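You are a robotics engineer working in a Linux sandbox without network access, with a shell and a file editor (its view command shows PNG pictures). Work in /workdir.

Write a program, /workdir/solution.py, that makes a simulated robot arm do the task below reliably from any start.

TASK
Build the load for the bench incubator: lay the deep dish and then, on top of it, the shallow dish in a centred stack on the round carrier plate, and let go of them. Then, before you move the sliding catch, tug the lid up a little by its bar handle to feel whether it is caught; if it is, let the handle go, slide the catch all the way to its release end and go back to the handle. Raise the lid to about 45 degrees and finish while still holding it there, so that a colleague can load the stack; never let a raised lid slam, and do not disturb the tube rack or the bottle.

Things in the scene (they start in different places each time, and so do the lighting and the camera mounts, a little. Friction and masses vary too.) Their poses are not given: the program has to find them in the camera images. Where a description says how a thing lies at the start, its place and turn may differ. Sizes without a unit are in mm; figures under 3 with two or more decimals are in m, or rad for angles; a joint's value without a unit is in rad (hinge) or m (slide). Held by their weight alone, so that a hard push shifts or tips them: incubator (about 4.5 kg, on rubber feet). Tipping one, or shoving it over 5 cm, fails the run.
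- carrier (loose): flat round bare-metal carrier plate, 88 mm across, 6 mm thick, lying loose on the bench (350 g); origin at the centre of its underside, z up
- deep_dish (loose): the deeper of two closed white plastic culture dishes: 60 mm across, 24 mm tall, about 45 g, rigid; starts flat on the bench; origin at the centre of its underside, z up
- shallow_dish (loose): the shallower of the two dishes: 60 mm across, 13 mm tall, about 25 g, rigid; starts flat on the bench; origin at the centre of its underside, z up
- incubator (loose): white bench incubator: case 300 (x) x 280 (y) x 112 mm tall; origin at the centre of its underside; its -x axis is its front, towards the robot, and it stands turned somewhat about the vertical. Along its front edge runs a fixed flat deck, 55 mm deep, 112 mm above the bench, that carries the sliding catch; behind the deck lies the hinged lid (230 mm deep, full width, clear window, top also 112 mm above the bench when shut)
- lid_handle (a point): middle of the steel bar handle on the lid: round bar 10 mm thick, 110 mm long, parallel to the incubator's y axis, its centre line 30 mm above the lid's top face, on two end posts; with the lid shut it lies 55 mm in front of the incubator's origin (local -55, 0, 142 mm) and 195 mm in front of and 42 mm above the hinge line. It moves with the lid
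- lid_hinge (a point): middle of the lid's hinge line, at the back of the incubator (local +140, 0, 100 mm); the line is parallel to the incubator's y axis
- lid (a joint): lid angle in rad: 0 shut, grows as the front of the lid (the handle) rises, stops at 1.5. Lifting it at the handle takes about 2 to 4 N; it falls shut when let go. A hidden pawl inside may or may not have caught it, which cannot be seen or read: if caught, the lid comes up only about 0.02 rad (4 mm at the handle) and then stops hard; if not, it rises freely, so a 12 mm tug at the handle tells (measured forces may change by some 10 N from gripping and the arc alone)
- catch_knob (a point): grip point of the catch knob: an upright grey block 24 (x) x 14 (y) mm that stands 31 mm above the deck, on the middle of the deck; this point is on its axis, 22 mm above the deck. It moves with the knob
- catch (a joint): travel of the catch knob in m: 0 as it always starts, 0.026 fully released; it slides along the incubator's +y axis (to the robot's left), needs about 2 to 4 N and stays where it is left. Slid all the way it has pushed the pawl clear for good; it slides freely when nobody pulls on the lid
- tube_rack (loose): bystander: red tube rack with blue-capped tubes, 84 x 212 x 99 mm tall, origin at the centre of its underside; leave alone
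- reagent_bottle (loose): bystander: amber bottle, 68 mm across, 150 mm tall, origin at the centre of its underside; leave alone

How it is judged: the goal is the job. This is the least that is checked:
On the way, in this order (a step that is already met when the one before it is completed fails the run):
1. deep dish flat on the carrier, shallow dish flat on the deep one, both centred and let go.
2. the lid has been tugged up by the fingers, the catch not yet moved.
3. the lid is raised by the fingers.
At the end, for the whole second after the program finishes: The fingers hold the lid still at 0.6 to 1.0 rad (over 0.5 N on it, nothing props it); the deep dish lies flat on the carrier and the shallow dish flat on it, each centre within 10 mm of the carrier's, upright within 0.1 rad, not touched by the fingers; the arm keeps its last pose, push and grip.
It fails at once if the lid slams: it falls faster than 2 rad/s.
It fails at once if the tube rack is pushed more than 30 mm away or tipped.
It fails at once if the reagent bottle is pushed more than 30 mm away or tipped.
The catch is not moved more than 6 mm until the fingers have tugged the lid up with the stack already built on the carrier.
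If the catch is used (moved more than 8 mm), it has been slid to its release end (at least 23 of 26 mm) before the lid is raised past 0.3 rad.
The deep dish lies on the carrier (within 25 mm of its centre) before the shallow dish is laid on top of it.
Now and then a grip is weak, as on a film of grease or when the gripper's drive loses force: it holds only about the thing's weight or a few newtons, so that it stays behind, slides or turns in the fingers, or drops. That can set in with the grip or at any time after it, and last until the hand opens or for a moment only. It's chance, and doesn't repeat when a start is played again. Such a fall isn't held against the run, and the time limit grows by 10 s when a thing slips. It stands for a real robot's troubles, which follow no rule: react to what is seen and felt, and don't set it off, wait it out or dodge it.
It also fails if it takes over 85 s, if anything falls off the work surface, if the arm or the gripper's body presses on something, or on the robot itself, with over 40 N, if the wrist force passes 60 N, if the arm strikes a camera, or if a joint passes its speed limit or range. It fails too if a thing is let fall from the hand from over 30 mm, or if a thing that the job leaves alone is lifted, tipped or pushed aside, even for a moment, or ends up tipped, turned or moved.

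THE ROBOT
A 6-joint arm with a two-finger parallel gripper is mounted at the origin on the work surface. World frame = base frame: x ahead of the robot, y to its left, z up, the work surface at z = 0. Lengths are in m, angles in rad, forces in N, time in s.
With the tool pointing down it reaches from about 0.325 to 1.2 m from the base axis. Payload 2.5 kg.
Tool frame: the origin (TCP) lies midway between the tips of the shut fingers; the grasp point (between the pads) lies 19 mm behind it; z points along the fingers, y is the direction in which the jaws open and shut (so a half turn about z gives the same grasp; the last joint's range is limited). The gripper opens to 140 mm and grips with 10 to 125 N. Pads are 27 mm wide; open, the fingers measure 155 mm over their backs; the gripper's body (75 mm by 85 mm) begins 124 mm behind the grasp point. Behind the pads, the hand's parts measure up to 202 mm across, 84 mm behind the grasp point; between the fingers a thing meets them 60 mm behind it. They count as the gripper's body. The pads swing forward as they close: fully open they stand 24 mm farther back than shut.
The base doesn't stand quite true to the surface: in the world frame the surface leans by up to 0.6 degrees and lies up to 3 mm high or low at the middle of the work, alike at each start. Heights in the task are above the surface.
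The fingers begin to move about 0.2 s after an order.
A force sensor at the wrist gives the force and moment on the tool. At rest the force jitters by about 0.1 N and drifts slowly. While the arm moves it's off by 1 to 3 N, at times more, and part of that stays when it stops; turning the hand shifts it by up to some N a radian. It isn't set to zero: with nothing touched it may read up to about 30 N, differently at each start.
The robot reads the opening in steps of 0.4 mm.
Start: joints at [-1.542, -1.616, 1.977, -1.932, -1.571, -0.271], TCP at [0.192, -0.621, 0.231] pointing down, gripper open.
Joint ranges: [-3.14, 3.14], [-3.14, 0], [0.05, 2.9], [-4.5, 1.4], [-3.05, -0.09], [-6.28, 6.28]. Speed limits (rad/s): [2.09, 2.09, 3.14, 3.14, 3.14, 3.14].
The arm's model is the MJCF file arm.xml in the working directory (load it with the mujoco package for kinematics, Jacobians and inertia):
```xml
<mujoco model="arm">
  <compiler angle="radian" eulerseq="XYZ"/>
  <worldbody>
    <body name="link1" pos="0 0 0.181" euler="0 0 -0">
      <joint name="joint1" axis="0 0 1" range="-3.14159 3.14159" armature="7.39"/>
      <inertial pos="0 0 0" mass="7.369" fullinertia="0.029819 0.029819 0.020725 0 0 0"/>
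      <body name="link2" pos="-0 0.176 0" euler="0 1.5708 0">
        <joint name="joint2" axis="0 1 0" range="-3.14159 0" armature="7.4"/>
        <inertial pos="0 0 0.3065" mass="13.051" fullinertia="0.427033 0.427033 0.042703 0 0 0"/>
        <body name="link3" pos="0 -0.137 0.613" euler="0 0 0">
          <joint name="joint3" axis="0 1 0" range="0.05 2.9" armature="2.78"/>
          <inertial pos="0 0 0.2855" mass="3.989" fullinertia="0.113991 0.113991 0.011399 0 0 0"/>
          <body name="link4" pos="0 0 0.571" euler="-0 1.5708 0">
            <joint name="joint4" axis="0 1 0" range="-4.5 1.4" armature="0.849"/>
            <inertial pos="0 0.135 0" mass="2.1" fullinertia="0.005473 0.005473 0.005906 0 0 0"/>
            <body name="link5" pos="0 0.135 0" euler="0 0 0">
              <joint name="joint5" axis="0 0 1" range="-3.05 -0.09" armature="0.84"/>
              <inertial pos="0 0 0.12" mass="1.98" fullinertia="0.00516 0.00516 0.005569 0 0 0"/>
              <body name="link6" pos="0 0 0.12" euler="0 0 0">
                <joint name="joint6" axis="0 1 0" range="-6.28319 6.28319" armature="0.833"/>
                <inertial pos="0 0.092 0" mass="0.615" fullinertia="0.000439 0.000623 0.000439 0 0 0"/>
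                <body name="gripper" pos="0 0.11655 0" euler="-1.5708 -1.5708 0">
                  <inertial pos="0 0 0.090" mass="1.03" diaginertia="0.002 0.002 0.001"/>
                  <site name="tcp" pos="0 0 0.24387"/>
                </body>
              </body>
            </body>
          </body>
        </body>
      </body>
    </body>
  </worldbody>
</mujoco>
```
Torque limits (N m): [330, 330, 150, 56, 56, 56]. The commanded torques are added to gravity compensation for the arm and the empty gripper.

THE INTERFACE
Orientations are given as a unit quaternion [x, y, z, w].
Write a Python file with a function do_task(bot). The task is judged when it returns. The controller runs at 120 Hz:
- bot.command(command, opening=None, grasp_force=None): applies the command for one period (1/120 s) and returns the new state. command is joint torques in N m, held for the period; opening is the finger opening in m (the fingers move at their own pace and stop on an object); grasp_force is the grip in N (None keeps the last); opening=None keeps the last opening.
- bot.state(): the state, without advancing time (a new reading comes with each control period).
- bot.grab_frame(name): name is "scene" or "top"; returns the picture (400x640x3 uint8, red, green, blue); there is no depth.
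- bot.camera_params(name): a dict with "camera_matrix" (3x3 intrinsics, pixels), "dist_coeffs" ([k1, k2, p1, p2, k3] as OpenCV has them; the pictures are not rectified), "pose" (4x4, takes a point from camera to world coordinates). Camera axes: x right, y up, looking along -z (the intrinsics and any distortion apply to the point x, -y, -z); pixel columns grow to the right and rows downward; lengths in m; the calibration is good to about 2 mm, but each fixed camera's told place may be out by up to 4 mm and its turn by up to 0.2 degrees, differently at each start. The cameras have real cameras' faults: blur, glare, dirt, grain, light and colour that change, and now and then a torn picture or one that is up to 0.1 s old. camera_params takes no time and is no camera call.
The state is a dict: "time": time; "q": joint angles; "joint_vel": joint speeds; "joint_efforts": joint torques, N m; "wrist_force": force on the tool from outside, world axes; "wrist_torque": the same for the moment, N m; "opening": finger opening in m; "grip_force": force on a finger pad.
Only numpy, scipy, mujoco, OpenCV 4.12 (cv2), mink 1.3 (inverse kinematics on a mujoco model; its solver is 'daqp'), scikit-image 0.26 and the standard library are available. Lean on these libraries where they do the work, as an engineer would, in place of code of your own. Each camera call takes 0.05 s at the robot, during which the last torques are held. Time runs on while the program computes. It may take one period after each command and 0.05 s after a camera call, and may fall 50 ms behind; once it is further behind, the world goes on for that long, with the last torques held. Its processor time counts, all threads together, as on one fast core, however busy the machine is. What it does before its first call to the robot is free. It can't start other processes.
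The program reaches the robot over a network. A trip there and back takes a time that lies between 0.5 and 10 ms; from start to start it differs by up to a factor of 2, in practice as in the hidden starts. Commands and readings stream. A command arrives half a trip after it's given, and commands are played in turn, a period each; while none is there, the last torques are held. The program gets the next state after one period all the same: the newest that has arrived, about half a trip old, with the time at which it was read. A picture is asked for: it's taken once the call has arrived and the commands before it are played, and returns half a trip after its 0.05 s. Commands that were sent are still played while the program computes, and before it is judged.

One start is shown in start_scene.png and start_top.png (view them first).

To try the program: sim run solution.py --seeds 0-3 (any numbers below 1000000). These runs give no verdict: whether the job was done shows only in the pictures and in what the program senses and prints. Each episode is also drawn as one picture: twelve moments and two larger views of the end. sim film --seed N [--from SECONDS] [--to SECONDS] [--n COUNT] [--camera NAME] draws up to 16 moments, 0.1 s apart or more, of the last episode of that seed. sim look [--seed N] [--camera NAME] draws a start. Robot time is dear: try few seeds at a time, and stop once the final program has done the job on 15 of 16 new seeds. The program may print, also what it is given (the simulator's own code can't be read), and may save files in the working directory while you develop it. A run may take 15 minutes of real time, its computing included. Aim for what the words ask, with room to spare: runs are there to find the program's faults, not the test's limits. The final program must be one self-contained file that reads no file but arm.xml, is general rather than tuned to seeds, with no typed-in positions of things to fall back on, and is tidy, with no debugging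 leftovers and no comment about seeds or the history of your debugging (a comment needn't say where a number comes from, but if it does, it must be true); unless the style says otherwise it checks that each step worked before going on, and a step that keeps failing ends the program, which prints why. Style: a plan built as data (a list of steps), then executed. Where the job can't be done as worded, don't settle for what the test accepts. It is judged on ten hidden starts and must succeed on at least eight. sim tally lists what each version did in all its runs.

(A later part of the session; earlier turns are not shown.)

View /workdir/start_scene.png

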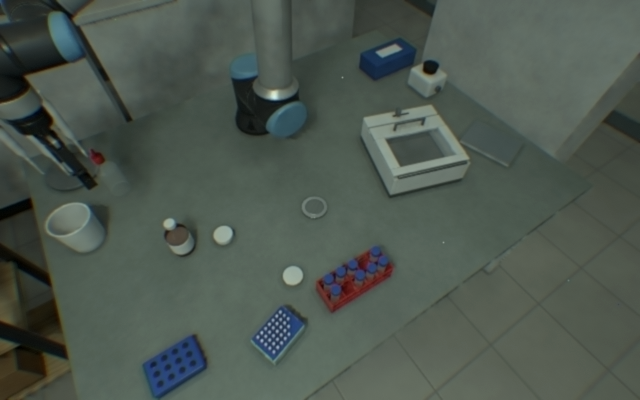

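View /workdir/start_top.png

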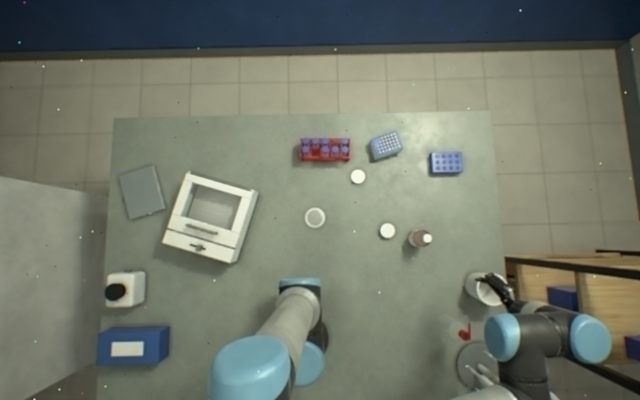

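```bash
cd /workdir; cat > solution.py <<'E'
"""Stack two culture dishes on the carrier plate, then open the incubator's lid and hold it.

Things are found by matching their outlines in both cameras' pictures, redrawn as plan views.
The arm runs under Cartesian impedance control with the hand pointing down; heights, the
pawl and the catch's end stop are found by feel.  PLAN, at the end, lists the steps.
"""
from collections import Counter, deque
from dataclasses import dataclass
from functools import partial
from typing import Callable

import cv2
import mujoco
import numpy as np
from scipy import linalg, ndimage, optimize
from scipy.spatial.transform import Rotation
from skimage.feature import peak_local_max

cv2.setNumThreads(1)

# Sizes of things (m).  Points on the incubator are in its own frame.
DISH_RADIUS = 0.030
DISH_HEIGHT = {"deep": 0.024, "shallow": 0.013}
CARRIER_RADIUS, CARRIER_INNER_RADIUS, CARRIER_HEIGHT = 0.044, 0.032, 0.006
BOTTLE_RADIUS, BOTTLE_CAP_RADIUS, BOTTLE_SHOULDER, BOTTLE_HEIGHT = 0.034, 0.016, 0.110, 0.150
RACK_HEIGHT = 0.099
CASE_HALF, CASE_HEIGHT = np.array([0.150, 0.140]), 0.112
HANDLE = np.array([-0.055, 0.0, 0.142])
HINGE = np.array([0.140, 0.0, 0.100])
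KNOB = np.array([-0.1225, -0.013, 0.134])
BAR_THICKNESS, KNOB_THICKNESS, CATCH_TRAVEL = 0.010, 0.014, 0.026


class StepFailed(Exception):
    """A step did not have the effect it should have had."""


def require(condition, complaint):
    if not condition:
        raise StepFailed(complaint)


def rot2(angle):
    c, s = np.cos(angle), np.sin(angle)
    return np.array([[c, -s], [s, c]])


def heading(angle):
    return np.array([np.cos(angle), np.sin(angle)])


def distance(a, b):
    return np.linalg.norm(a - b)


# ------------------------------------------------------------------------------------ vision

CAMERAS = ("top", "scene")
CAMERA_TRUST = np.array([0.6, 0.4])  # the oblique view suffers more from calibration errors


@dataclass
class Grid:
    """A level raster: cell (i, j) lies at corner + step * (i, j)."""
    corner: np.ndarray
    step: float
    shape: tuple

    @classmethod
    def around(cls, centre, half, step):
        n = round(half / step)
        return cls(np.asarray(centre) - n * step, step, (2 * n + 1, 2 * n + 1))

    def xy(self, cells):
        return self.corner + self.step * np.asarray(cells)

    def distance_from(self, xy):
        i, j = np.ogrid[:self.shape[0], :self.shape[1]]
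        x, y = self.corner - xy
        return np.hypot(x + self.step * i, y + self.step * j)

    def peak(self, score):
        return self.xy(np.unravel_index(score.argmax(), score.shape)), score.max()

    def peak_near(self, score, xy):
        return self.peak(np.where(self.distance_from(xy) < 0.012, score, -1))


# The part of the bench that is searched: what lies ahead of the robot and in its reach.
BENCH = Grid(np.array([0.22, -0.66]), 0.003, (240, 440))
COARSE = Grid(BENCH.corner, 0.006, (120, 220))


@dataclass
class Outline:
    """Edge points of a level face, with normals that point to the brighter side."""
    points: np.ndarray
    normals: np.ndarray
    signed: np.ndarray  # False where either side may be the brighter one

    @classmethod
    def circle(cls, radius, bright="inside", facing=0.0, span=2 * np.pi):
        outward = heading(facing + span * np.linspace(-0.5, 0.5, 72, endpoint=False)).T
        return cls(radius * outward, outward if bright == "outside" else -outward,
                   np.full(len(outward), bright != "either"))

    @classmethod
    def lines(cls, *lines):
        """Each line runs from (x0, y0) to (x1, y1) with the brighter side on its left."""
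        ends = np.reshape(lines, (-1, 2, 2))
        along = ends[:, 1] - ends[:, 0]
        left = along @ rot2(np.pi / 2).T / np.linalg.norm(along, axis=1, keepdims=True)
        share = np.linspace(0.05, 0.95, 40)[:, None, None]
        points = (ends[:, 0] + share * along).reshape(-1, 2)
        return cls(points, np.tile(left, (len(share), 1)), np.full(len(points), True))

    def __add__(self, other):
        return Outline(*map(np.concatenate, zip(vars(self).values(), vars(other).values())))

    def turned(self, yaw):
        return Outline(self.points @ rot2(yaw).T, self.normals @ rot2(yaw).T, self.signed)

    def match(self, edges, grid):
        """How well (up to 1) the edges agree with this outline centred on each cell."""
        cells = np.round(self.points / grid.step).astype(int)
        half = np.abs(cells).max()
        score = np.zeros(grid.shape, np.float32)
        for chosen, power in ((self.signed, 1), (~self.signed, 2)):  # squaring drops the sign
            if chosen.any():
                kernel = np.zeros((2 * half + 1, 2 * half + 1), np.complex64)
                np.add.at(kernel, tuple((cells[chosen] + half).T),
                          (self.normals[chosen] @ (1, 1j)) ** power / len(cells))
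                for part in (np.real, np.imag):
                    score += cv2.filter2D(part(edges ** power).astype(np.float32), -1,
                                          part(kernel).copy(), borderType=cv2.BORDER_CONSTANT)
        return score


INCUBATOR_TOP = Outline.lines(
    (-0.150, 0.140, -0.150, -0.140), (-0.150, -0.140, 0.140, -0.140),    # front, right side
    (0.140, 0.140, -0.150, 0.140), (0.139, -0.140, 0.139, 0.140),        # left side, back of lid
    (-0.089, 0.140, -0.089, -0.140), (-0.096, -0.140, -0.096, 0.140),    # gap behind the deck
    (-0.029, -0.104, -0.029, 0.104), (0.110, 0.104, 0.110, -0.104),      # window
    (-0.029, 0.104, 0.110, 0.104), (0.110, -0.104, -0.029, -0.104))


def dish_top(**arc):
    return Outline.circle(DISH_RADIUS, **arc)


def carrier_top(**arc):
    return (Outline.circle(CARRIER_RADIUS, "either", **arc)
            + Outline.circle(CARRIER_INNER_RADIUS, "outside"))


class View:
    """One camera's averaged picture, which can be redrawn as a plan view of any level."""

    def __init__(self, frames, params):
        self.params = params
        self.position = params["pose"][:3, 3]
        detail = [np.diff(np.log(f[::2, :, 1] + np.float32(10))).ravel() for f in frames]
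        odd_one = np.nan_to_num(np.corrcoef(detail)).sum(axis=0).argmin()  # torn, if any is
        self.colour = np.delete(frames, odd_one, axis=0).mean(axis=0, dtype=np.float32)
        self.grey = self.colour.mean(axis=2)

    def plan(self, image, grid, z):
        to_camera = np.diag([1.0, -1.0, -1.0]) @ self.params["pose"][:3, :3].T
        cell_to_ray = to_camera @ np.column_stack(
            [(0, grid.step, 0), (grid.step, 0, 0), np.append(grid.corner, z) - self.position])
        maps = cv2.initUndistortRectifyMap(
            self.params["camera_matrix"], self.params["dist_coeffs"], np.linalg.inv(cell_to_ray),
            np.eye(3), grid.shape[::-1], cv2.CV_32FC1)
        return cv2.remap(image, *maps, cv2.INTER_CUBIC, borderMode=cv2.BORDER_REPLICATE)

    def slant(self, xy, z):
        """How far the point seen at xy on level z moves per metre that the level is raised."""
        return (self.position[:2] - xy) / (self.position[2] - z)

    def tint(self):
        """Each pixel's excess of red and of blue over green, relative to the bench around it."""
        colour = np.log(cv2.GaussianBlur(self.colour, (0, 0), 0.8) + 12)
        excess = colour[..., [0, 2]] - colour[..., [1]]
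        bench = ndimage.median_filter(excess[::8, ::8], (11, 11, 1))
        return excess - cv2.resize(bench, excess.shape[1::-1])

    def edges(self, grid, z):
        """Brightness gradient as a complex number, scaled to length 1 where it is distinct."""
        gx, gy = np.gradient(cv2.GaussianBlur(self.plan(self.grey, grid, z), (0, 0), 0.7))
        size = np.hypot(gx, gy)
        noise = 3 * cv2.GaussianBlur(np.minimum(size, 2 * np.median(size)), (0, 0), 10) + 0.05
        return (gx + 1j * gy) / np.hypot(size, noise)

    def fit(self, outline, xy, z, yaw=None):
        """Refine an outline's place (and turn, if given).  Returns xy, yaw and a 0..1 quality."""
        grid = Grid.around(xy, np.linalg.norm(outline.points, axis=1).max() + 0.025, 0.001)
        plan = self.plan(self.grey, grid, z)
        for reach in (5, 4, 3):
            shape = outline.turned(yaw or 0.0)
            steps = np.arange(-reach, reach + 0.1, 0.25)
            cells = (((shape.points + xy - grid.corner) / grid.step)[:, None]
                     + steps[:, None] * shape.normals[:, None])
            profiles = ndimage.map_coordinates(plan, np.moveaxis(cells, 2, 0), order=1)
            slope = np.gradient(ndimage.uniform_filter1d(profiles, 5, axis=1), axis=1)
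            slope = np.where(shape.signed[:, None], slope, np.abs(slope))
            offset, strength = steps[slope.argmax(axis=1)], slope.max(axis=1)
            found = (np.abs(offset) < reach - 0.5) & (strength > 0)
            weight = found * np.clip(strength / max(np.median(strength), 1e-3), 0, 1)
            # Unknowns, in mm: shift, the swelling of bright areas by blur, turn at 100 mm.
            columns = [*shape.normals.T, np.ones(len(offset))]
            if yaw is not None:
                columns.append(10 * np.sum(shape.points @ rot2(np.pi / 2).T * shape.normals, 1))
            design = np.column_stack(columns)
            prior = np.diag([0.05, 0.05, 1.0, 0.05][:len(columns)])
            rows = np.vstack([weight[:, None] * design, prior])
            wanted = np.append(weight * offset, np.zeros(len(prior)))
            move = optimize.least_squares(lambda v: rows @ v - wanted, np.zeros(len(prior)),
                                          jac=lambda v: rows.copy(), loss="soft_l1", f_scale=0.5,
                                          xtol=1e-3, ftol=1e-3).x
            xy = xy + move[:2] / 1000
            if yaw is not None:
                yaw += move[3] / 100
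        return xy, yaw, np.mean(found & (np.abs(design @ move - offset) < 1.5))


@dataclass
class Sighting:
    """A level face as each camera sees it: one ray per camera, through xy on the given level."""
    level: float
    xy: np.ndarray
    slant: np.ndarray
    quality: np.ndarray
    yaw: float = 0.0

    @classmethod
    def from_fits(cls, views, fits, level):
        xy, yaws, quality = map(np.array, zip(*fits))
        slant = np.array([view.slant(p, level) for view, p in zip(views, xy)])
        sighting = cls(level, xy, slant, quality)
        if yaws[0] is not None:
            sighting.yaw = sighting.weights @ yaws
        return sighting

    @classmethod
    def of_disc(cls, views, top, scores, xy, level):
        """Fit a disc's top face, leaving out the stretch where its wall faces the camera."""
        fits = []
        for view, score in zip(views, scores):
            away = -view.slant(xy, level)
            rim = top(facing=np.arctan2(away[1], away[0]), span=np.radians(250))
            start, agreement = BENCH.peak_near(score, xy)
            place, _, quality = view.fit(rim, start, level)
            fits.append((place, None, quality * np.clip(agreement / 0.6, 0, 1)))
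        return cls.from_fits(views, fits, level)

    @property
    def weights(self):
        weights = CAMERA_TRUST * (self.quality ** 6 + 1e-9)
        return weights / weights.sum()

    def rays_at(self, z):
        return self.xy + (z - self.level) * self.slant


class Calibration:
    """Each camera's error on the bench, learnt from the other camera and from the arm."""

    def __init__(self):
        self.offset = np.zeros((len(CAMERAS), 2))
        self.covariance = 0.003 ** 2 * np.eye(2)

    def place(self, sighting, z):
        return sighting.weights @ (sighting.rays_at(z) + self.offset)

    def height(self, sighting):
        """The level on which the cameras' rays come closest."""
        gap = np.subtract(*(sighting.xy + self.offset))
        closing = np.subtract(*sighting.slant)
        return sighting.level - gap @ closing / (closing @ closing)

    def align_cameras(self, sightings, heights):
        gaps = [np.subtract(*s.rays_at(z)) for s, z in zip(sightings, heights)]
        gap = np.average(gaps, axis=0, weights=[s.quality.min() ** 6 + 1e-9 for s in sightings])
        self.offset = np.outer([-CAMERA_TRUST[1], CAMERA_TRUST[0]], gap)

    def learn_from_placing(self, miss, pick_yaw, place_yaw):
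        """Kalman update from how far a dish is seen from where the hand put it.

        The jaws centre a dish; along the pads it keeps the error with which it was picked.
        """
        effect = np.outer(heading(place_yaw + np.pi / 2), heading(pick_yaw + np.pi / 2)) - np.eye(2)
        spread = effect @ self.covariance @ effect.T + 0.001 ** 2 * np.eye(2)
        if miss @ np.linalg.solve(spread, miss) < 4 ** 2:  # beyond that, the dish has slid
            gain = self.covariance @ effect.T @ np.linalg.inv(spread)
            self.offset += gain @ miss
            self.covariance = (np.eye(2) - gain @ effect) @ self.covariance


def joint_score(scores):
    """Mean of the cameras' score maps, allowing for the errors in their calibration."""
    return np.mean([0.8 * ndimage.maximum_filter(s, 5) + 0.2 * s for s in scores], axis=0)


def find_incubator(views):
    """The incubator's top face; its front is towards the robot."""
    edges = [view.edges(COARSE, CASE_HEIGHT) for view in views]
    both = np.mean(edges, axis=0)
    (xy, _), yaw = max(((COARSE.peak(INCUBATOR_TOP.turned(yaw).match(both, COARSE)), yaw)
                        for yaw in np.radians(np.arange(-78, 79, 3))), key=lambda hit: hit[0][1])
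    fits = []
    for view, own in zip(views, edges):
        start, _ = COARSE.peak_near(INCUBATOR_TOP.turned(yaw).match(own, COARSE), xy)
        fits.append(view.fit(INCUBATOR_TOP, start, CASE_HEIGHT, yaw))
    sighting = Sighting.from_fits(views, fits, CASE_HEIGHT)
    require(sighting.quality.max() > 0.5, "the incubator is not to be seen")
    return sighting


def find_coloured_things(views, tints):
    """Height map of what is vividly coloured in both views: the tube rack and other racks."""
    vivid = [cv2.GaussianBlur(tint.max(axis=2), (0, 0), 1.0) for tint in tints]
    limits = [0.45 * np.percentile(view.plan(v, COARSE, 0.05), 99) for view, v in zip(views, vivid)]
    heights = np.zeros(COARSE.shape)
    for z in np.linspace(0.019, RACK_HEIGHT, 5):
        inside = np.all([view.plan(v, COARSE, z) > limit
                         for view, v, limit in zip(views, vivid, limits)], axis=0)
        heights[ndimage.binary_opening(inside, iterations=2)] = min(z + 0.02, RACK_HEIGHT)
    return heights


def find_bottle(views, tints, free):
    """The bottle's place, from its white cap above an amber shoulder."""
    cap = joint_score([Outline.circle(BOTTLE_CAP_RADIUS).match(view.edges(BENCH, BOTTLE_HEIGHT),
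                                                                BENCH) for view in views])
    amber = np.mean([cv2.GaussianBlur(view.plan(tint[..., 0] - tint[..., 1], BENCH,
                                                BOTTLE_SHOULDER), (0, 0), 4)
                     for view, tint in zip(views, tints)], axis=0)
    xy, score = BENCH.peak(free * (cap + 3 * np.minimum(amber, 0.1)))
    require(score > 0.7, "the bottle is not to be seen")
    return xy


def find_carrier(views, free):
    scores = [carrier_top().match(view.edges(BENCH, CARRIER_HEIGHT), BENCH) for view in views]
    xy, score = BENCH.peak(free * joint_score(scores))
    require(score > 0.4, "the carrier is not to be seen")
    return Sighting.of_disc(views, carrier_top, scores, xy, CARRIER_HEIGHT)


def find_dishes(views, free, levels):
    """Up to two dish tops that lie near any of the given levels, the clearest first."""
    scores = [[dish_top().match(view.edges(BENCH, z), BENCH) for view in views] for z in levels]
    joint = free * np.array([joint_score(pair) for pair in scores])
    sightings = []
    for i, j in peak_local_max(joint.max(axis=0), min_distance=10, threshold_abs=0.6, num_peaks=2):
        k = joint[:, i, j].argmax()
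        sightings.append(Sighting.of_disc(views, dish_top, scores[k], BENCH.xy((i, j)), levels[k]))
    return [s for s in sightings if s.quality.max() > 0.6]


# --------------------------------------------------------------------------------------- arm
# A hand pose is (x, y, z, yaw): the TCP, pointing down, and the direction in which the jaws open.

DT = 1 / 120
JOINT_DAMPING = np.array([4.5, 3.5, 1.4, 0.55, 0.52, 0.52])  # N m s
FIRM, YIELDING, LIMP = 2500.0, 1000.0, 250.0                 # N/m at the TCP
TURN_STIFFNESS = (200.0, 200.0, 200.0)                       # N m/rad
BUMP_FORCE = 30.0
GRASP_POINT = 0.019    # behind the TCP
TRAVEL_HEIGHT = 0.195  # clears everything in the working area
LOOKOUT = (0.42, 0.38)  # with the hand here, the arm leaves the dishes' side of the bench in view


def pose(xy, z, yaw):
    return np.array([*xy, z, yaw])


def ease(duration):
    """Minimum-jerk progress from 0 to 1, one value per control period."""
    u = np.linspace(0, 1, max(round(duration / DT), 3))
    return u ** 3 * (10 - 15 * u + 6 * u ** 2)


def tip_setback(opening):
    """How far the fingertips stand behind the TCP, as the pads swing back on opening."""
    return 0.024 * (opening / 0.140) ** 2.4


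class Arm:
    """Cartesian impedance control, with the moves and the feeling that are built on it."""

    def __init__(self, bot):
        self.model = mujoco.MjModel.from_xml_path("arm.xml")
        self.model.opt.gravity[:] = 0  # the robot compensates gravity itself
        self.data = mujoco.MjData(self.model)
        self.bot = bot
        self.forces = deque(maxlen=12)
        self.stiffness, self.jaws, self.grip = FIRM, None, None
        self.read(bot.state())
        jaw_axis = self.rotation[:, 1]
        self.home = np.append(self.tcp, np.arctan2(jaw_axis[1], jaw_axis[0]))
        self.target = self.home.copy()
        self.force_zero = self.forces[-1]

    def read(self, state):
        self.state = state
        self.opening = state["opening"]
        self.forces.append(state["wrist_force"])
        self.data.qpos[:], self.data.qvel[:] = state["q"], state["joint_vel"]
        mujoco.mj_forward(self.model, self.data)
        site = self.data.site("tcp")
        self.tcp, self.rotation = site.xpos.copy(), site.xmat.reshape(3, 3).copy()

    @property
    def force(self):
        return np.mean(list(self.forces)[-3:], axis=0) - self.force_zero

    @property
    def push(self):
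        """The force with which the impedance spring pushes the hand towards its target."""
        return self.stiffness * (self.target[:3] - self.tcp)

    def tick(self, velocity=np.zeros(4), acceleration=np.zeros(4)):
        model, data = self.model, self.data
        jac, jac_dot, mobility = np.zeros((3, 6, 6))
        mujoco.mj_jacSite(model, data, jac[:3], jac[3:], model.site("tcp").id)
        mujoco.mj_jacDot(model, data, jac_dot[:3], jac_dot[3:], self.tcp, model.body("gripper").id)
        mujoco.mj_solveM(model, data, mobility, jac)
        inertia = np.linalg.inv(jac @ mobility.T)
        spring = np.diag([self.stiffness] * 3 + [*TURN_STIFFNESS])
        squared_rates, modes = linalg.eigh(spring, inertia)
        damper = inertia @ modes @ np.diag(1.7 * np.sqrt(squared_rates)) @ modes.T @ inertia

        c, s = heading(self.target[3])
        wanted = np.array([[-s, c, 0], [c, s, 0], [0, 0, -1]])
        error = np.append(self.target[:3] - self.tcp,
                          Rotation.from_matrix(wanted @ self.rotation.T).as_rotvec())
        twist, twist_rate = (np.insert(v, 3, (0, 0)) for v in (velocity, acceleration))
        wrench = (inertia @ (twist_rate - jac_dot @ data.qvel) + spring @ error
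                  + damper @ (twist - jac @ data.qvel))
        torque = jac.T @ wrench + data.qfrc_bias + JOINT_DAMPING * np.linalg.solve(jac, twist)
        self.read(self.bot.command(torque, self.jaws, self.grip))

    def follow(self, path, until=None):
        """Track one pose per period.  Returns True if `until` cut the move short."""
        velocities = np.gradient(path, DT, axis=0)
        accelerations = np.gradient(velocities, DT, axis=0)
        limit = max(BUMP_FORCE, np.linalg.norm(self.force) + 10)
        for self.target, velocity, acceleration in zip(path, velocities, accelerations):
            self.tick(velocity, acceleration)
            if np.linalg.norm(self.force) > limit:
                self.relax()
                raise StepFailed("the hand has run into something")
            if until and until():
                return True
        return False

    def wait(self, duration, until=None):
        return self.follow(np.tile(self.target, (round(duration / DT), 1)), until)

    def move(self, *poses, speed=0.7, until=None):
        """Go through the poses in straight lines, rounding the corners a little."""
        legs = []
        for leg in np.diff([self.target, *poses], axis=0):
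            length, turn = np.linalg.norm(leg[:3]), abs(leg[3])
            if length + turn > 1e-5:
                duration = max(1.9 * length / speed, 1.7 * np.sqrt(length), 1.9 * turn / 1.5, 0.25)
                legs.append(ease(duration)[:, None] * leg)
        if not legs:
            return False
        path, previous = self.target + legs[0], legs[0]
        for leg in legs[1:]:
            overlap = min(len(previous), len(leg)) // 4
            path = np.pad(path, ((0, len(leg) - overlap), (0, 0)), mode="edge")
            path[-len(leg):] += leg
            previous = leg
        return self.follow(path, until)

    def at_height(self, z):
        return pose(self.target[:2], z, self.target[3])

    def travel(self, goal, height=TRAVEL_HEIGHT):
        """Go up, across and down to the goal."""
        height = max(height, goal[2])
        self.move(self.at_height(max(height, self.target[2])), pose(goal[:2], height, goal[3]), goal)

    def nearest_yaw(self, yaw):
        """Of the half turns that give the same grasp, the nearest that the wrist has room for."""
        turns = yaw + np.pi * np.arange(-4, 5)
        turns = turns[np.abs(turns - self.home[3]) < 1.2 * np.pi]
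        return turns[np.abs(turns - self.target[3]).argmin()]

    def relax(self, stiffness=FIRM):
        """Take the hand's present place as its target, so that it pushes on nothing."""
        self.target = np.append(self.tcp, self.target[3])
        self.stiffness = stiffness

    def tare(self):
        self.wait(0.15)
        self.force_zero = np.mean(self.forces, axis=0)

    def press(self, direction, reach, force, speed=0.015, until=None):
        """Creep along a direction until that force resists.  Returns True if it does."""
        def resisted():
            return -self.force @ direction > force and self.push @ direction > force / 3

        self.tare()
        speeds = speed * np.minimum(np.arange(round(reach / speed / DT) + 6) / 12, 1)
        path = self.target + np.outer(np.cumsum(speeds) * DT, np.append(direction, 0))
        self.follow(path, lambda: resisted() or (until and until()))
        return resisted()

    def touch_down(self, reach, until=None):
        touched = self.press(np.array([0.0, 0.0, -1.0]), reach, 3.0, until=until)
        self.relax()
        return touched

    def open_to(self, opening):
        self.jaws = opening
        require(self.wait(1.5, lambda: abs(self.opening - opening) < 0.002),
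                "the fingers do not open")

    def close_on(self, width, grip):
        """Shut the fingers lightly, then grip.  Returns True if they hold a thing of that width."""
        self.jaws, self.grip = 0.0, 10.0
        self.wait(1.2, lambda: self.opening < width / 2
                  or (self.state["grip_force"] > 5 and self.opening < width + 0.002))
        self.grip = grip
        self.wait(0.35)
        return self.holds(width)

    def holds(self, width):
        return abs(self.opening - width) < 0.004

    def rest(self):
        """Come to a standstill with no torque, in which the arm stays while the program thinks."""
        self.wait(0.2)
        speeds = deque(maxlen=10)
        for _ in range(24):
            speeds.append(self.state["joint_vel"])
            brake = np.zeros(6)
            mujoco.mj_mulM(self.model, self.data, brake, -6 * np.mean(speeds, axis=0))
            self.read(self.bot.command(brake, self.jaws, self.grip))
        self.read(self.bot.command(np.zeros(6), self.jaws, self.grip))

    def resume(self):
        for _ in range(2):
            self.read(self.bot.command(np.zeros(6), self.jaws, self.grip))
        self.relax()


# --------------------------------------------------------------------------------- clearance

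DISH_OPENING = 0.084
# The hand as boxes: half length along the jaws, half width, underside's height above the TCP.
OPEN_HAND = np.array([(0.054, 0.015, 0.0), (0.090, 0.020, 0.040), (0.065, 0.045, 0.130)])
LADEN_HAND = np.vstack([OPEN_HAND, (0.025, DISH_RADIUS, -0.003)])
AMPLE = 0.030  # clearance beyond this counts for nothing


def ring(xy, radius, top):
    return np.column_stack([xy + Outline.circle(radius).points[::3], np.full(24, top)])


def clearance(hand, at, obstacles):
    """Least distance from the hand at a pose to the obstacles, upright posts (x, y, top)."""
    level = np.abs((obstacles[:, :2] - at[:2]) @ rot2(at[3]))[:, None] - hand[:, :2]
    above = at[2] + hand[:, 2] - obstacles[:, 2:]
    gaps = np.linalg.norm(np.maximum(np.dstack([level, above]), 0), axis=2)
    return min(gaps.min(initial=AMPLE), AMPLE)


def plan_transfer(pick, place, yaws, heights, obstacles):
    """Choose the yaws at both ends for clearance, then the lowest safe height to carry at."""
    near = np.linalg.norm(obstacles[:, :2] - (pick[:2] + place[:2]) / 2, axis=1)
    obstacles = obstacles[near < distance(pick, place) / 2 + 0.14]
    room = [np.array([clearance(OPEN_HAND, np.append(end, yaw), obstacles) for yaw in yaws])
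            for end in (pick, place)]
    merit = (np.minimum.outer(*room) + 0.2 * np.add.outer(*room)
             - 0.004 * np.abs(np.subtract.outer(yaws, yaws))
             - 0.001 * np.abs(yaws - yaws.mean())[:, None])
    i, j = np.unravel_index(merit.argmax(), merit.shape)
    least = min(room[0][i], room[1][j])
    for height in heights:
        line = np.linspace(pose(pick[:2], height, yaws[i]), pose(place[:2], height, yaws[j]), 16)
        if min(clearance(LADEN_HAND, at, obstacles) for at in line) >= min(0.012, 0.8 * least):
            break
    return yaws[i], yaws[j], height, least


# --------------------------------------------------------------------------------------- job

CENTRED = {"deep": 0.004, "shallow": 0.005}  # a dish further off the carrier's centre is relaid
TIP_GAP = 0.0025                             # fingertips above the underside of a gripped dish
DISH_GRIP, BAR_GRIP, KNOB_GRIP = 30.0, 35.0, 30.0
NARROW_OPENING = 0.040                       # for the handle and the knob
TUG, FREE_RISE = 0.016, 0.009                # the target's rise; the least that a free lid follows
LID_ANGLE = np.radians(45)


@dataclass
class Dish:
    sighting: Sighting
    top: float           # height of its top face
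    felt: bool = False   # whether that height is known by touch


class Job:
    """What is known about the bench, and the steps that act on it."""

    def __init__(self, bot):
        self.arm = Arm(bot)
        self.bot = bot
        self.calibration = Calibration()
        self.dishes = {}
        self.bench_z = 0.0
        self.disturbed = None    # the dish that has been handled since the last look
        self.case_shift = np.zeros(3)  # from where the incubator is seen to where it is felt
        self.lid_felt = False
        self.lid_angle = None    # as commanded; None unless the handle is gripped
        self.caught = False
        self.catch_position = 0.0

    # Looking

    def look(self):
        self.arm.rest()
        frames = [[self.bot.grab_frame(name) for name in CAMERAS] for _ in range(5)]
        return [View(own, self.bot.camera_params(name)) for name, own in zip(CAMERAS, zip(*frames))]

    def survey(self):
        """Find everything, from the starting pose, where the arm hides nothing."""
        if distance(self.arm.target, self.arm.home) > 0.02:
            self.arm.travel(self.arm.home, self.arm.home[2])
        views = self.look()
        tints = [view.tint() for view in views]
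        self.incubator = find_incubator(views)
        cells = COARSE.xy(np.moveaxis(np.indices(COARSE.shape), 0, 2))
        local = (cells - self.on_case((0, 0, 0))[:2]) @ rot2(self.incubator.yaw)
        heights = find_coloured_things(views, tints)
        heights[np.all(np.abs(local) < CASE_HALF + 0.005, axis=2)] = CASE_HEIGHT
        taken = heights > 0
        self.free = ~np.kron(ndimage.binary_dilation(taken), np.ones((2, 2), bool))
        bottle = find_bottle(views, tints, self.free)
        self.free &= BENCH.distance_from(bottle) > 0.05
        edge = heights > ndimage.minimum_filter(heights, 3)
        self.obstacles = np.vstack([np.column_stack([cells[edge], heights[edge]]),
                                    ring(bottle, BOTTLE_RADIUS, BOTTLE_SHOULDER + 0.015),
                                    ring(bottle, BOTTLE_CAP_RADIUS, BOTTLE_HEIGHT)])

        pair = sorted(find_dishes(views, self.free, [0.018]), key=self.calibration.height)
        require(len(pair) == 2, "the two dishes are not to be seen")
        self.dishes = {name: Dish(sighting, DISH_HEIGHT[name])
                       for name, sighting in zip(("shallow", "deep"), pair)}
        self.align_cameras()
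        apart = np.all([BENCH.distance_from(self.dish_xy(name)) > 0.06 for name in self.dishes], 0)
        self.carrier = find_carrier(views, self.free & apart)
        self.arm.resume()

    def align_cameras(self):
        dishes = self.dishes.values()
        self.calibration.align_cameras([d.sighting for d in dishes], [d.top for d in dishes])

    def dish_xy(self, name):
        return self.calibration.place(self.dishes[name].sighting, self.dishes[name].top)

    def carrier_xy(self):
        return self.calibration.place(self.carrier, self.bench_z + CARRIER_HEIGHT)

    def look_at_dishes(self):
        """Step aside and see where the dishes lie, after one of them has been handled."""
        self.arm.travel(pose(LOOKOUT, TRAVEL_HEIGHT, self.arm.target[3]))
        seen = find_dishes(self.look(), self.free, self.bench_z + np.array([0.015, 0.029, 0.043]))
        self.arm.resume()
        require(seen, "the dishes are not to be seen")
        before = {name: self.dish_xy(name) for name in self.dishes}
        found = [Dish(s, self.calibration.height(s)) for s in seen]
        highest = max(found, key=lambda dish: dish.top)

        def misfit(name, dish):
            xy = self.calibration.place(dish.sighting, dish.top)
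            under = CARRIER_HEIGHT * (distance(xy, self.carrier_xy()) < CARRIER_RADIUS)
            moved = 0 if name == self.disturbed else min(distance(xy, before[name]), 0.02)
            return abs(dish.top - self.bench_z - under - DISH_HEIGHT[name]) + moved

        if len(found) == 1 or highest.top - self.bench_z > 0.036:
            other, = set(self.dishes) - {self.disturbed}
            xy = self.calibration.place(highest.sighting, highest.top)
            require(distance(xy, before[other]) < 2 * DISH_RADIUS
                    and highest.top > self.dishes[other].top + 0.005, "a dish is not to be seen")
            self.dishes[self.disturbed] = highest
        else:
            names = min(("deep", "shallow"), ("shallow", "deep"),
                        key=lambda order: sum(map(misfit, order, found)))
            for name, dish in zip(names, found):
                xy = self.calibration.place(dish.sighting, self.dishes[name].top)
                if name == self.disturbed or distance(xy, before[name]) > 0.003:
                    self.dishes[name] = dish
        self.disturbed = None

    # The stack

    def seat(self, name):
        """Height of the face that a dish is to lie on."""
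        return self.bench_z + CARRIER_HEIGHT + (DISH_HEIGHT["deep"] if name == "shallow" else 0)

    def is_seated(self, name, tolerance):
        return (distance(self.dish_xy(name), self.carrier_xy()) < tolerance
                and abs(self.dishes[name].top - self.seat(name) - DISH_HEIGHT[name]) < 0.005)

    def plan_dish(self, name):
        """Yaws at which to pick and to place a dish, and the TCP's height in between."""
        other, = set(self.dishes) - {name}
        above_underside = TIP_GAP - tip_setback(2 * DISH_RADIUS)
        pick = np.append(self.dish_xy(name),
                         self.dishes[name].top - DISH_HEIGHT[name] + above_underside)
        place = np.append(self.carrier_xy(), self.seat(name) + above_underside)
        obstacles = [self.obstacles]
        for xy, radius, top in ((self.dish_xy(other), DISH_RADIUS, self.dishes[other].top),
                                (self.carrier_xy(), CARRIER_RADIUS, self.seat("deep"))):
            if distance(xy, pick[:2]) > 0.02 and top > pick[2] + 0.002:
                obstacles.append(ring(xy, radius, min(top, max(place[2] - AMPLE, top * (
                    distance(xy, place[:2]) > 0.02)))))
        lowest = max(pick[2], place[2], self.dishes[other].top) + 0.016
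        yaws = self.arm.nearest_yaw(self.arm.target[3]) + np.radians(np.arange(-100, 101, 10))
        *choice, room = plan_transfer(pick, place, yaws, (lowest, 0.08, 0.13, TRAVEL_HEIGHT),
                                      np.vstack(obstacles))
        require(room > 0.002, f"there is no room for the fingers around the {name} dish")
        return choice

    def feel_top(self, name, yaw):
        """Measure a dish's height by touching its middle with the shut fingers."""
        arm, dish = self.arm, self.dishes[name]
        arm.jaws = 0.0
        arm.travel(pose(self.dish_xy(name), dish.top + 0.022, yaw))
        arm.move(arm.at_height(dish.top + 0.008), speed=0.04, until=lambda: arm.push[2] < -4)
        require(arm.touch_down(0.028), f"the {name} dish is not where it was seen")
        dish.top, dish.felt = arm.tcp[2], True
        arm.move(arm.at_height(dish.top + 0.010))

    def feel_dishes(self):
        """Confirm by touch which dish is the deep one, and learn the bench's height."""
        for name in ("shallow", "deep"):
            self.feel_top(name, self.plan_dish(name)[0])
        low, high = sorted(self.dishes.values(), key=lambda dish: dish.top)
        self.dishes = {"shallow": low, "deep": high}
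        bench = [dish.top - DISH_HEIGHT[name] for name, dish in self.dishes.items()]
        require(np.ptp(bench) < 0.006, "the dishes do not have the heights they should have")
        self.bench_z = np.mean(bench)
        self.align_cameras()

    def lay_dish(self, name):
        """Lay a dish in its place in the stack, unless it is seen to lie there already."""
        if self.disturbed:
            self.look_at_dishes()
        if self.is_seated(name, CENTRED[name]):
            return
        require(name == "deep" or self.is_seated("deep", CENTRED["deep"]),
                "the deep dish has left its place")
        arm, dish, width = self.arm, self.dishes[name], 2 * DISH_RADIUS
        pick_yaw, place_yaw, height = self.plan_dish(name)
        if not dish.felt:
            self.feel_top(name, pick_yaw)

        above = pose(self.dish_xy(name), dish.top + 0.010, pick_yaw)
        arm.jaws = DISH_OPENING
        nearby = distance(arm.target, above) < 0.01
        arm.travel(above, above[2] if nearby else TRAVEL_HEIGHT)
        arm.open_to(DISH_OPENING)
        self.disturbed = name
        grip_z = dish.top - DISH_HEIGHT[name] + TIP_GAP - tip_setback(width)
        require(not arm.move(arm.at_height(grip_z), speed=0.06, until=lambda: arm.push[2] < -5),
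                f"a finger has met something beside the {name} dish")
        require(arm.close_on(width, DISH_GRIP), f"the fingers have missed the {name} dish")

        def dropped():
            return not arm.holds(width)

        goal = self.carrier_xy()
        place_z = self.seat(name) + TIP_GAP - tip_setback(width)
        arm.move(arm.at_height(height), speed=0.15, until=dropped)
        require(not dropped(), f"the {name} dish has slipped out of the fingers")
        arm.move(pose(goal, height, place_yaw), pose(goal, place_z + 0.014, place_yaw),
                 speed=0.3, until=dropped)
        require(not dropped(), f"the {name} dish has slipped out of the fingers")
        arm.touch_down(0.014 + 0.005, until=dropped)
        arm.open_to(DISH_OPENING)

        self.look_at_dishes()
        if self.is_seated(name, 0.02):
            self.dishes[name].top = self.seat(name) + DISH_HEIGHT[name]
            self.calibration.learn_from_placing(self.dish_xy(name) - goal, pick_yaw, place_yaw)
        miss = 1000 * distance(self.dish_xy(name), self.carrier_xy())
        require(self.is_seated(name, CENTRED[name]),
                f"the {name} dish is not seated; it lies {miss:.0f} mm off the carrier's centre")
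        return f"{miss:.1f} mm off the carrier's centre"

    # The incubator

    def on_case(self, local):
        """A point of the incubator in the world."""
        centre = self.calibration.place(self.incubator, self.bench_z + CASE_HEIGHT)
        xy = centre + rot2(self.incubator.yaw) @ local[:2]
        return np.append(xy, self.bench_z + local[2]) + self.case_shift

    def handle_pose(self, angle):
        """The hand's pose when it holds the handle at a lid angle; the bar turns in the pads."""
        point = HINGE + Rotation.from_rotvec((0, angle, 0)).apply(HANDLE - HINGE)
        return np.append(self.on_case(point - (0, 0, GRASP_POINT)),
                         self.arm.nearest_yaw(self.incubator.yaw))

    def grip_fixture(self, width, grip, what):
        """Close on a part of the incubator, letting it draw the hand to its middle."""
        arm = self.arm
        start = arm.target
        arm.stiffness = LIMP
        held = arm.close_on(width, grip)
        arm.wait(0.15)
        arm.relax(YIELDING)
        require(held, f"the fingers have missed the {what}")
        jaw_axis = np.append(heading(start[3]), 0)
        return jaw_axis * (jaw_axis @ (arm.tcp - start[:3]))

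    def grip_handle(self):
        arm = self.arm
        arm.jaws = NARROW_OPENING
        arm.travel(self.handle_pose(0) + (0, 0, 0.035, 0))
        arm.open_to(NARROW_OPENING)
        require(not arm.move(self.handle_pose(0), speed=0.07, until=lambda: arm.push[2] < -5),
                "a finger has met the handle")
        if not self.lid_felt:
            require(arm.touch_down(0.025), "the lid is not where it was seen")
            lid_z = arm.tcp[2] + tip_setback(NARROW_OPENING)
            self.case_shift[2] += lid_z - self.on_case((0, 0, CASE_HEIGHT))[2]
            self.lid_felt = True
            arm.move(self.handle_pose(0))
        self.case_shift += self.grip_fixture(BAR_THICKNESS, BAR_GRIP, "handle")
        self.lid_angle = 0.0

    def swing_lid(self, angle, duration, until=None):
        """Take the handle along its arc.  Returns True if `until` cut the move short."""
        angles = self.lid_angle + (angle - self.lid_angle) * ease(duration)
        knots = np.linspace(0, 1, 9)
        arc = np.polynomial.polynomial.polyfit(knots, [self.handle_pose(a) for a in knots], 6)
        path = np.polynomial.polynomial.polyval(angles, arc).T
        path += np.outer(1 - ease(duration), self.arm.target - path[0])
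        try:
            return self.arm.follow(path, until)
        finally:
            self.lid_angle = angles[np.linalg.norm(path - self.arm.target, axis=1).argmin()]

    def handle_lost(self):
        return not self.arm.holds(BAR_THICKNESS)

    def tug_lid(self):
        """Pull the handle up through the soft spring, and see how far the hand follows."""
        self.grip_handle()
        start = self.arm.tcp[2]
        self.swing_lid(TUG / (HINGE[0] - HANDLE[0]), 0.9, self.handle_lost)
        self.arm.wait(0.5, self.handle_lost)
        require(not self.handle_lost(), "the handle has slipped out of the fingers")
        rise = self.arm.tcp[2] - start
        self.caught = rise < FREE_RISE
        return (f"{'caught' if self.caught else 'free'}: up {1000 * rise:.1f} mm "
                f"with {self.arm.push[2]:.1f} N")

    def confirm_release(self):
        outcome = self.tug_lid()
        require(not self.caught, "the lid is still caught")
        return outcome

    def release_handle(self):
        """Lower the lid until it is shut, and let the handle go."""
        if self.lid_angle is not None and not self.handle_lost():
            self.swing_lid(0.0, 0.5 + 2.5 * self.lid_angle, self.handle_lost)
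        self.lid_angle = None
        self.arm.open_to(NARROW_OPENING)
        self.arm.relax()

    def slide_catch(self):
        arm = self.arm
        self.release_handle()
        along = np.append(heading(self.incubator.yaw + np.pi / 2), 0)
        start = self.on_case(KNOB + (0, 0, 0.004 - GRASP_POINT))
        grip = np.append(start + self.catch_position * along,
                         arm.nearest_yaw(self.incubator.yaw + np.pi / 2))
        arm.travel(grip + (0, 0, 0.035, 0), height=grip[2] + 0.050)
        require(not arm.move(grip, speed=0.07, until=lambda: arm.push[2] < -5),
                "a finger has met the knob")
        self.grip_fixture(KNOB_THICKNESS, KNOB_GRIP, "knob")
        stopped = arm.press(along, CATCH_TRAVEL + 0.025, 10.0, speed=0.025)
        arm.wait(0.2)
        travel = (arm.tcp - start) @ along
        held = arm.holds(KNOB_THICKNESS)
        self.catch_position = np.clip(travel, 0, CATCH_TRAVEL)
        arm.move(np.append(arm.tcp, arm.target[3]))
        arm.open_to(NARROW_OPENING)
        arm.relax()
        require(stopped and held and travel > CATCH_TRAVEL - 0.009,
                "the catch has not reached its end stop")
        return f"end stop felt {1000 * travel:.1f} mm from where the knob was seen"

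    def raise_lid(self):
        arm = self.arm

        def trouble():
            return self.handle_lost() or np.linalg.norm(arm.push) > 16

        cut_short = self.swing_lid(LID_ANGLE, 3.5, trouble) or arm.wait(1.0, trouble)
        require(not self.handle_lost(), "the handle has slipped out of the fingers")
        require(not cut_short, "the lid resists")
        ahead, up = (arm.tcp + (0, 0, GRASP_POINT) - self.on_case(HINGE)) @ linalg.block_diag(
            -heading(self.incubator.yaw)[:, None], 1)
        angle = np.arctan2(up, ahead) - np.arctan2(HANDLE[2] - HINGE[2], HINGE[0] - HANDLE[0])
        require(abs(angle - LID_ANGLE) < 0.1, "the lid has not followed")
        return f"held at {np.degrees(angle):.0f} degrees"

    # After a failure

    def make_safe(self):
        """Put down what the hand still holds, and lift the hand clear."""
        arm = self.arm
        if self.lid_angle is not None:
            self.release_handle()
        elif arm.jaws == 0 and arm.opening > 0.004:
            if arm.opening > NARROW_OPENING:
                arm.press(np.array([0.0, 0.0, -1.0]), arm.tcp[2] - self.bench_z, 3.0, speed=0.03)
            arm.open_to(min(arm.opening + 0.024, 0.14))
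        arm.resume()
        arm.move(arm.at_height(max(arm.target[2], TRAVEL_HEIGHT)))


# -------------------------------------------------------------------------------------- plan

@dataclass
class Step:
    name: str
    action: Callable         # takes the job; raises StepFailed, or may return a remark
    retry_from: str = None   # the step to go back to after a failure, if not this one
    only_if: Callable = None
    tries: int = 4


PLAN = [
    Step("survey the bench", Job.survey),
    Step("feel the dishes", Job.feel_dishes, retry_from="survey the bench", tries=3),
    Step("lay the deep dish", partial(Job.lay_dish, name="deep"), tries=5),
    Step("lay the shallow dish", partial(Job.lay_dish, name="shallow"),
         retry_from="lay the deep dish", tries=5),
    Step("tug the lid", Job.tug_lid),
    Step("slide the catch", Job.slide_catch, only_if=lambda job: job.caught),
    Step("tug the lid again", Job.confirm_release, retry_from="tug the lid",
         only_if=lambda job: job.caught),
    Step("raise and hold the lid", Job.raise_lid, retry_from="tug the lid"),
]


def do_task(bot):
    job = Job(bot)
    names = [step.name for step in PLAN]
    failures = Counter()

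    def report(step, text):
        print(f"{bot.state()['time']:5.1f} s  {step.name}: {text}")

    index = 0
    while index < len(PLAN):
        step = PLAN[index]
        try:
            if step.only_if is None or step.only_if(job):
                report(step, step.action(job) or "done")
            index += 1
        except StepFailed as failure:
            failures[step.name] += 1
            report(step, f"failed, {failure}")
            try:
                job.make_safe()
            except StepFailed as second_failure:
                report(step, f"giving up, as the hand cannot get clear: {second_failure}")
                return
            if failures[step.name] >= step.tries:
                report(step, f"giving up after {step.tries} tries")
                return
            index = names.index(step.retry_from or step.name)
E
cat > off.py <<'E'
# offline survey + planning on recorded frames
import sys,time
from vis import load
import solution as S, numpy as np, cv2
np.set_printoptions(suppress=True,linewidth=200,precision=3)
class Bot:
    def __init__(s,d): s.d=d; s.n={'top':0,'scene':0}
    def state(s): return s.d['state']
    def command(s,*a): return s.d['state']
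    def camera_params(s,c): return s.d[c+'_p']
    def grab_frame(s,c): s.n[c]+=1; return s.d[c][s.n[c]%5]
ims=[]
for i in range(int(sys.argv[1]),int(sys.argv[2])):
    d=load(i); j=S.Job(Bot(d)); t=time.process_time()
    try: j.survey()
    except S.StepFailed as e: print(i,e); continue
    t1=time.process_time(); c=j.carrier
    pl=[j.plan_dish('deep')]; t2=time.process_time()
    print(i,'t %.2f %.3f'%(t1-t,t2-t1),'car res',(1e3*np.subtract(*(c.rays_at(.006)+j.calibration.offset))).round(1),c.quality,'inc',j.incubator.quality,'h',[round(1e3*j.calibration.height(x.sighting),1).item() for x in j.dishes.values()],np.array(pl),len(j.obstacles))
    G=S.Grid(np.array([.25,-.62]),.002,(330,560)); v=S.View(d['top'],d['top_p']); im=np.clip(v.plan(v.colour,G,.04),0,255).astype(np.uint8)[...,::-1].copy()
    P=lambda xy: tuple(int(x) for x in ((np.array(xy)-G.corner)/G.step)[::-1])
    for o in j.obstacles: cv2.circle(im,P(o[:2]),0,(0,int(o[2]*1700),0),-1)
    for xy,yaw in ((j.dish_xy('deep'),pl[0][0]),(j.carrier_xy(),pl[0][1])): cv2.line(im,P(xy-.054*S.heading(yaw)),P(xy+.054*S.heading(yaw)),(255,0,0),1)
    cv2.circle(im,P(j.dish_xy('shallow')),2,(0,0,255),-1)
    ims.append(im[::-1,::-1])
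while len(ims)%3: ims.append(0*ims[0])
for n in range(0,len(ims),12): cv2.imwrite('pics/o%d.png'%(n//12),np.vstack([np.hstack(ims[k:k+3]) for k in range(n,min(n+12,len(ims)),3)]))
a=j.arm
E
python off.py 0 24; python - <<'E'
import mujoco,numpy as np
from scipy import linalg
m=mujoco.MjModel.from_xml_path('/workdir/arm.xml');d=mujoco.MjData(m)
for q in ([-1.54,-1.6,1.98,-1.93,-1.57,0],[0,-1.9,2.5,-2.17,-1.57,0],[0,-1.3,1.7,-1.97,-1.57,1]):
    d.qpos[:]=q;mujoco.mj_forward(m,d);J,X=np.zeros((2,6,6));mujoco.mj_jacSite(m,d,J[:3],J[3:],0);mujoco.mj_solveM(m,d,X,J);L=np.linalg.inv(J@X.T)
    print(d.site_xpos[0].round(2),np.sqrt(linalg.eigh(np.diag([2500]*3+[200]*3),L)[0]).round(1),np.diag(L).round(1))
E
```

View /workdir/pics/o0.png

```text
0 t 0.62 0.005 car res [-0.5 -0.5] [0.847 0.882] inc [0.925 0.775] h [12.8, 24.2] [[-1.969 -1.969  0.029]] 695
1 t 0.66 0.005 car res [ 0.2 -1.3] [0.854 0.736] inc [0.877 0.85 ] h [13.1, 24.0] [[-3.365 -3.365  0.029]] 785
2 t 0.64 0.004 car res [2.8 0.5] [0.861 0.715] inc [0.815 0.713] h [12.9, 24.1] [[-2.842 -2.842  0.029]] 658
3 t 0.64 0.003 car res [-0.3  0.3] [0.799 0.764] inc [0.835 0.82 ] h [13.3, 23.7] [[-2.842 -2.842  0.029]] 675
4 t 0.65 0.003 car res [ 0.5 -0.5] [0.701 0.868] inc [0.882 0.777] h [13.2, 23.6] [[-3.016 -3.016  0.029]] 754
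5 t 0.64 0.003 car res [ 0.3 -0.4] [0.806 0.854] inc [0.75  0.772] h [13.0, 24.0] [[-2.842 -2.842  0.029]] 820
6 t 0.58 0.009 car res [-1.2  0.1] [0.806 0.882] inc [0.782 0.792] h [13.2, 23.7] [[-2.842 -2.842  0.13 ]] 740
7 t 0.61 0.003 car res [-0.1 -0.5] [0.826 0.896] inc [0.858 0.807] h [14.1, 23.2] [[-2.842 -2.842  0.029]] 689
8 t 0.66 0.010 car res [-1.1  1.4] [0.84  0.722] inc [0.818 0.725] h [12.9, 24.1] [[-2.318 -2.318  0.029]] 839
9 t 0.67 0.005 car res [ 1.1 -0.6] [0.71  0.861] inc [0.82  0.795] h [13.1, 23.9] [[-3.016 -3.016  0.029]] 757
10 t 0.59 0.003 car res [ 0.5 -2.5] [0.826 0.75 ] inc [0.785 0.75 ] h [13.5, 23.6] [[-3.016 -3.016  0.029]] 696
11 t 0.59 0.003 car res [ 1.  -0.3] [0.485 0.803] inc [0.74  0.777] h [13.1, 23.9] [[-2.667 -2.667  0.029]] 720
12 t 0.63 0.004 car res [0.1 0.9] [0.854 0.854] inc [0.787 0.66 ] h [13.4, 23.7] [[-2.842 -2.842  0.029]] 888
13 t 0.66 0.004 car res [0.1 0.8] [0.889 0.799] inc [0.81  0.672] h [13.1, 23.9] [[-2.667 -2.667  0.029]] 804
14 t 0.63 0.004 car res [ 3.4 -1.2] [0.951 0.514] inc [0.823 0.762] h [12.8, 24.2] [[-2.842 -2.842  0.029]] 789
15 t 0.65 0.005 car res [-0.1 -0.3] [0.764 0.896] inc [0.875 0.777] h [13.2, 23.9] [[-2.842 -2.842  0.029]] 971
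16 t 0.65 0.002 car res [0.1 0.2] [0.84  0.882] inc [0.797 0.797] h [13.0, 24.0] [[-2.842 -2.842  0.029]] 761
17 t 0.69 0.002 car res [-0.5  0.4] [0.812 0.812] inc [0.83  0.792] h [12.4, 24.6] [[-2.318 -2.318  0.029]] 868
18 t 0.72 0.005 car res [-0.8  0.1] [0.861 0.91 ] inc [0.772 0.69 ] h [12.3, 24.8] [[-2.667 -2.667  0.029]] 734
19 t 0.60 0.004 car res [-1.2 -0.7] [0.812 0.806] inc [0.79  0.752] h [12.4, 24.5] [[-3.889 -3.889  0.029]] 814
20 t 0.61 0.004 car res [-0.4  1.5] [0.826 0.875] inc [0.743 0.78 ] h [13.2, 23.9] [[-2.842 -2.842  0.029]] 858
21 t 0.59 0.005 car res [ 1.3 -0.7] [0.854 0.91 ] inc [0.882 0.792] h [13.7, 23.3] [[-2.842 -2.842  0.029]] 754
22 t 0.61 0.003 car res [ 0.6 -0.1] [0.812 0.924] inc [0.795 0.89 ] h [13.0, 24.0] [[-2.318 -2.318  0.029]] 825
23 t 0.52 0.005 car res [0.3 0. ] [0.938 0.812] inc [0.89 0.83] h [12.2, 24.5] [[-3.191 -3.191  0.08 ]] 727
[ 0.19 -0.62  0.22] [ 4.5  5.9 10.7 16.1 25.1 27.4] [29.7 41.  18.6  6.2  4.6  0.8]
[0.39 0.17 0.08] [ 3.3  4.7  8.3 16.2 24.6 28.3] [62.6 70.  40.   9.8  6.7  0.8]
[0.81 0.17 0.19] [ 4.5  6.7 11.3 16.  25.5 27.5] [41.3 20.9 16.7  3.4  6.6  0.8]
```

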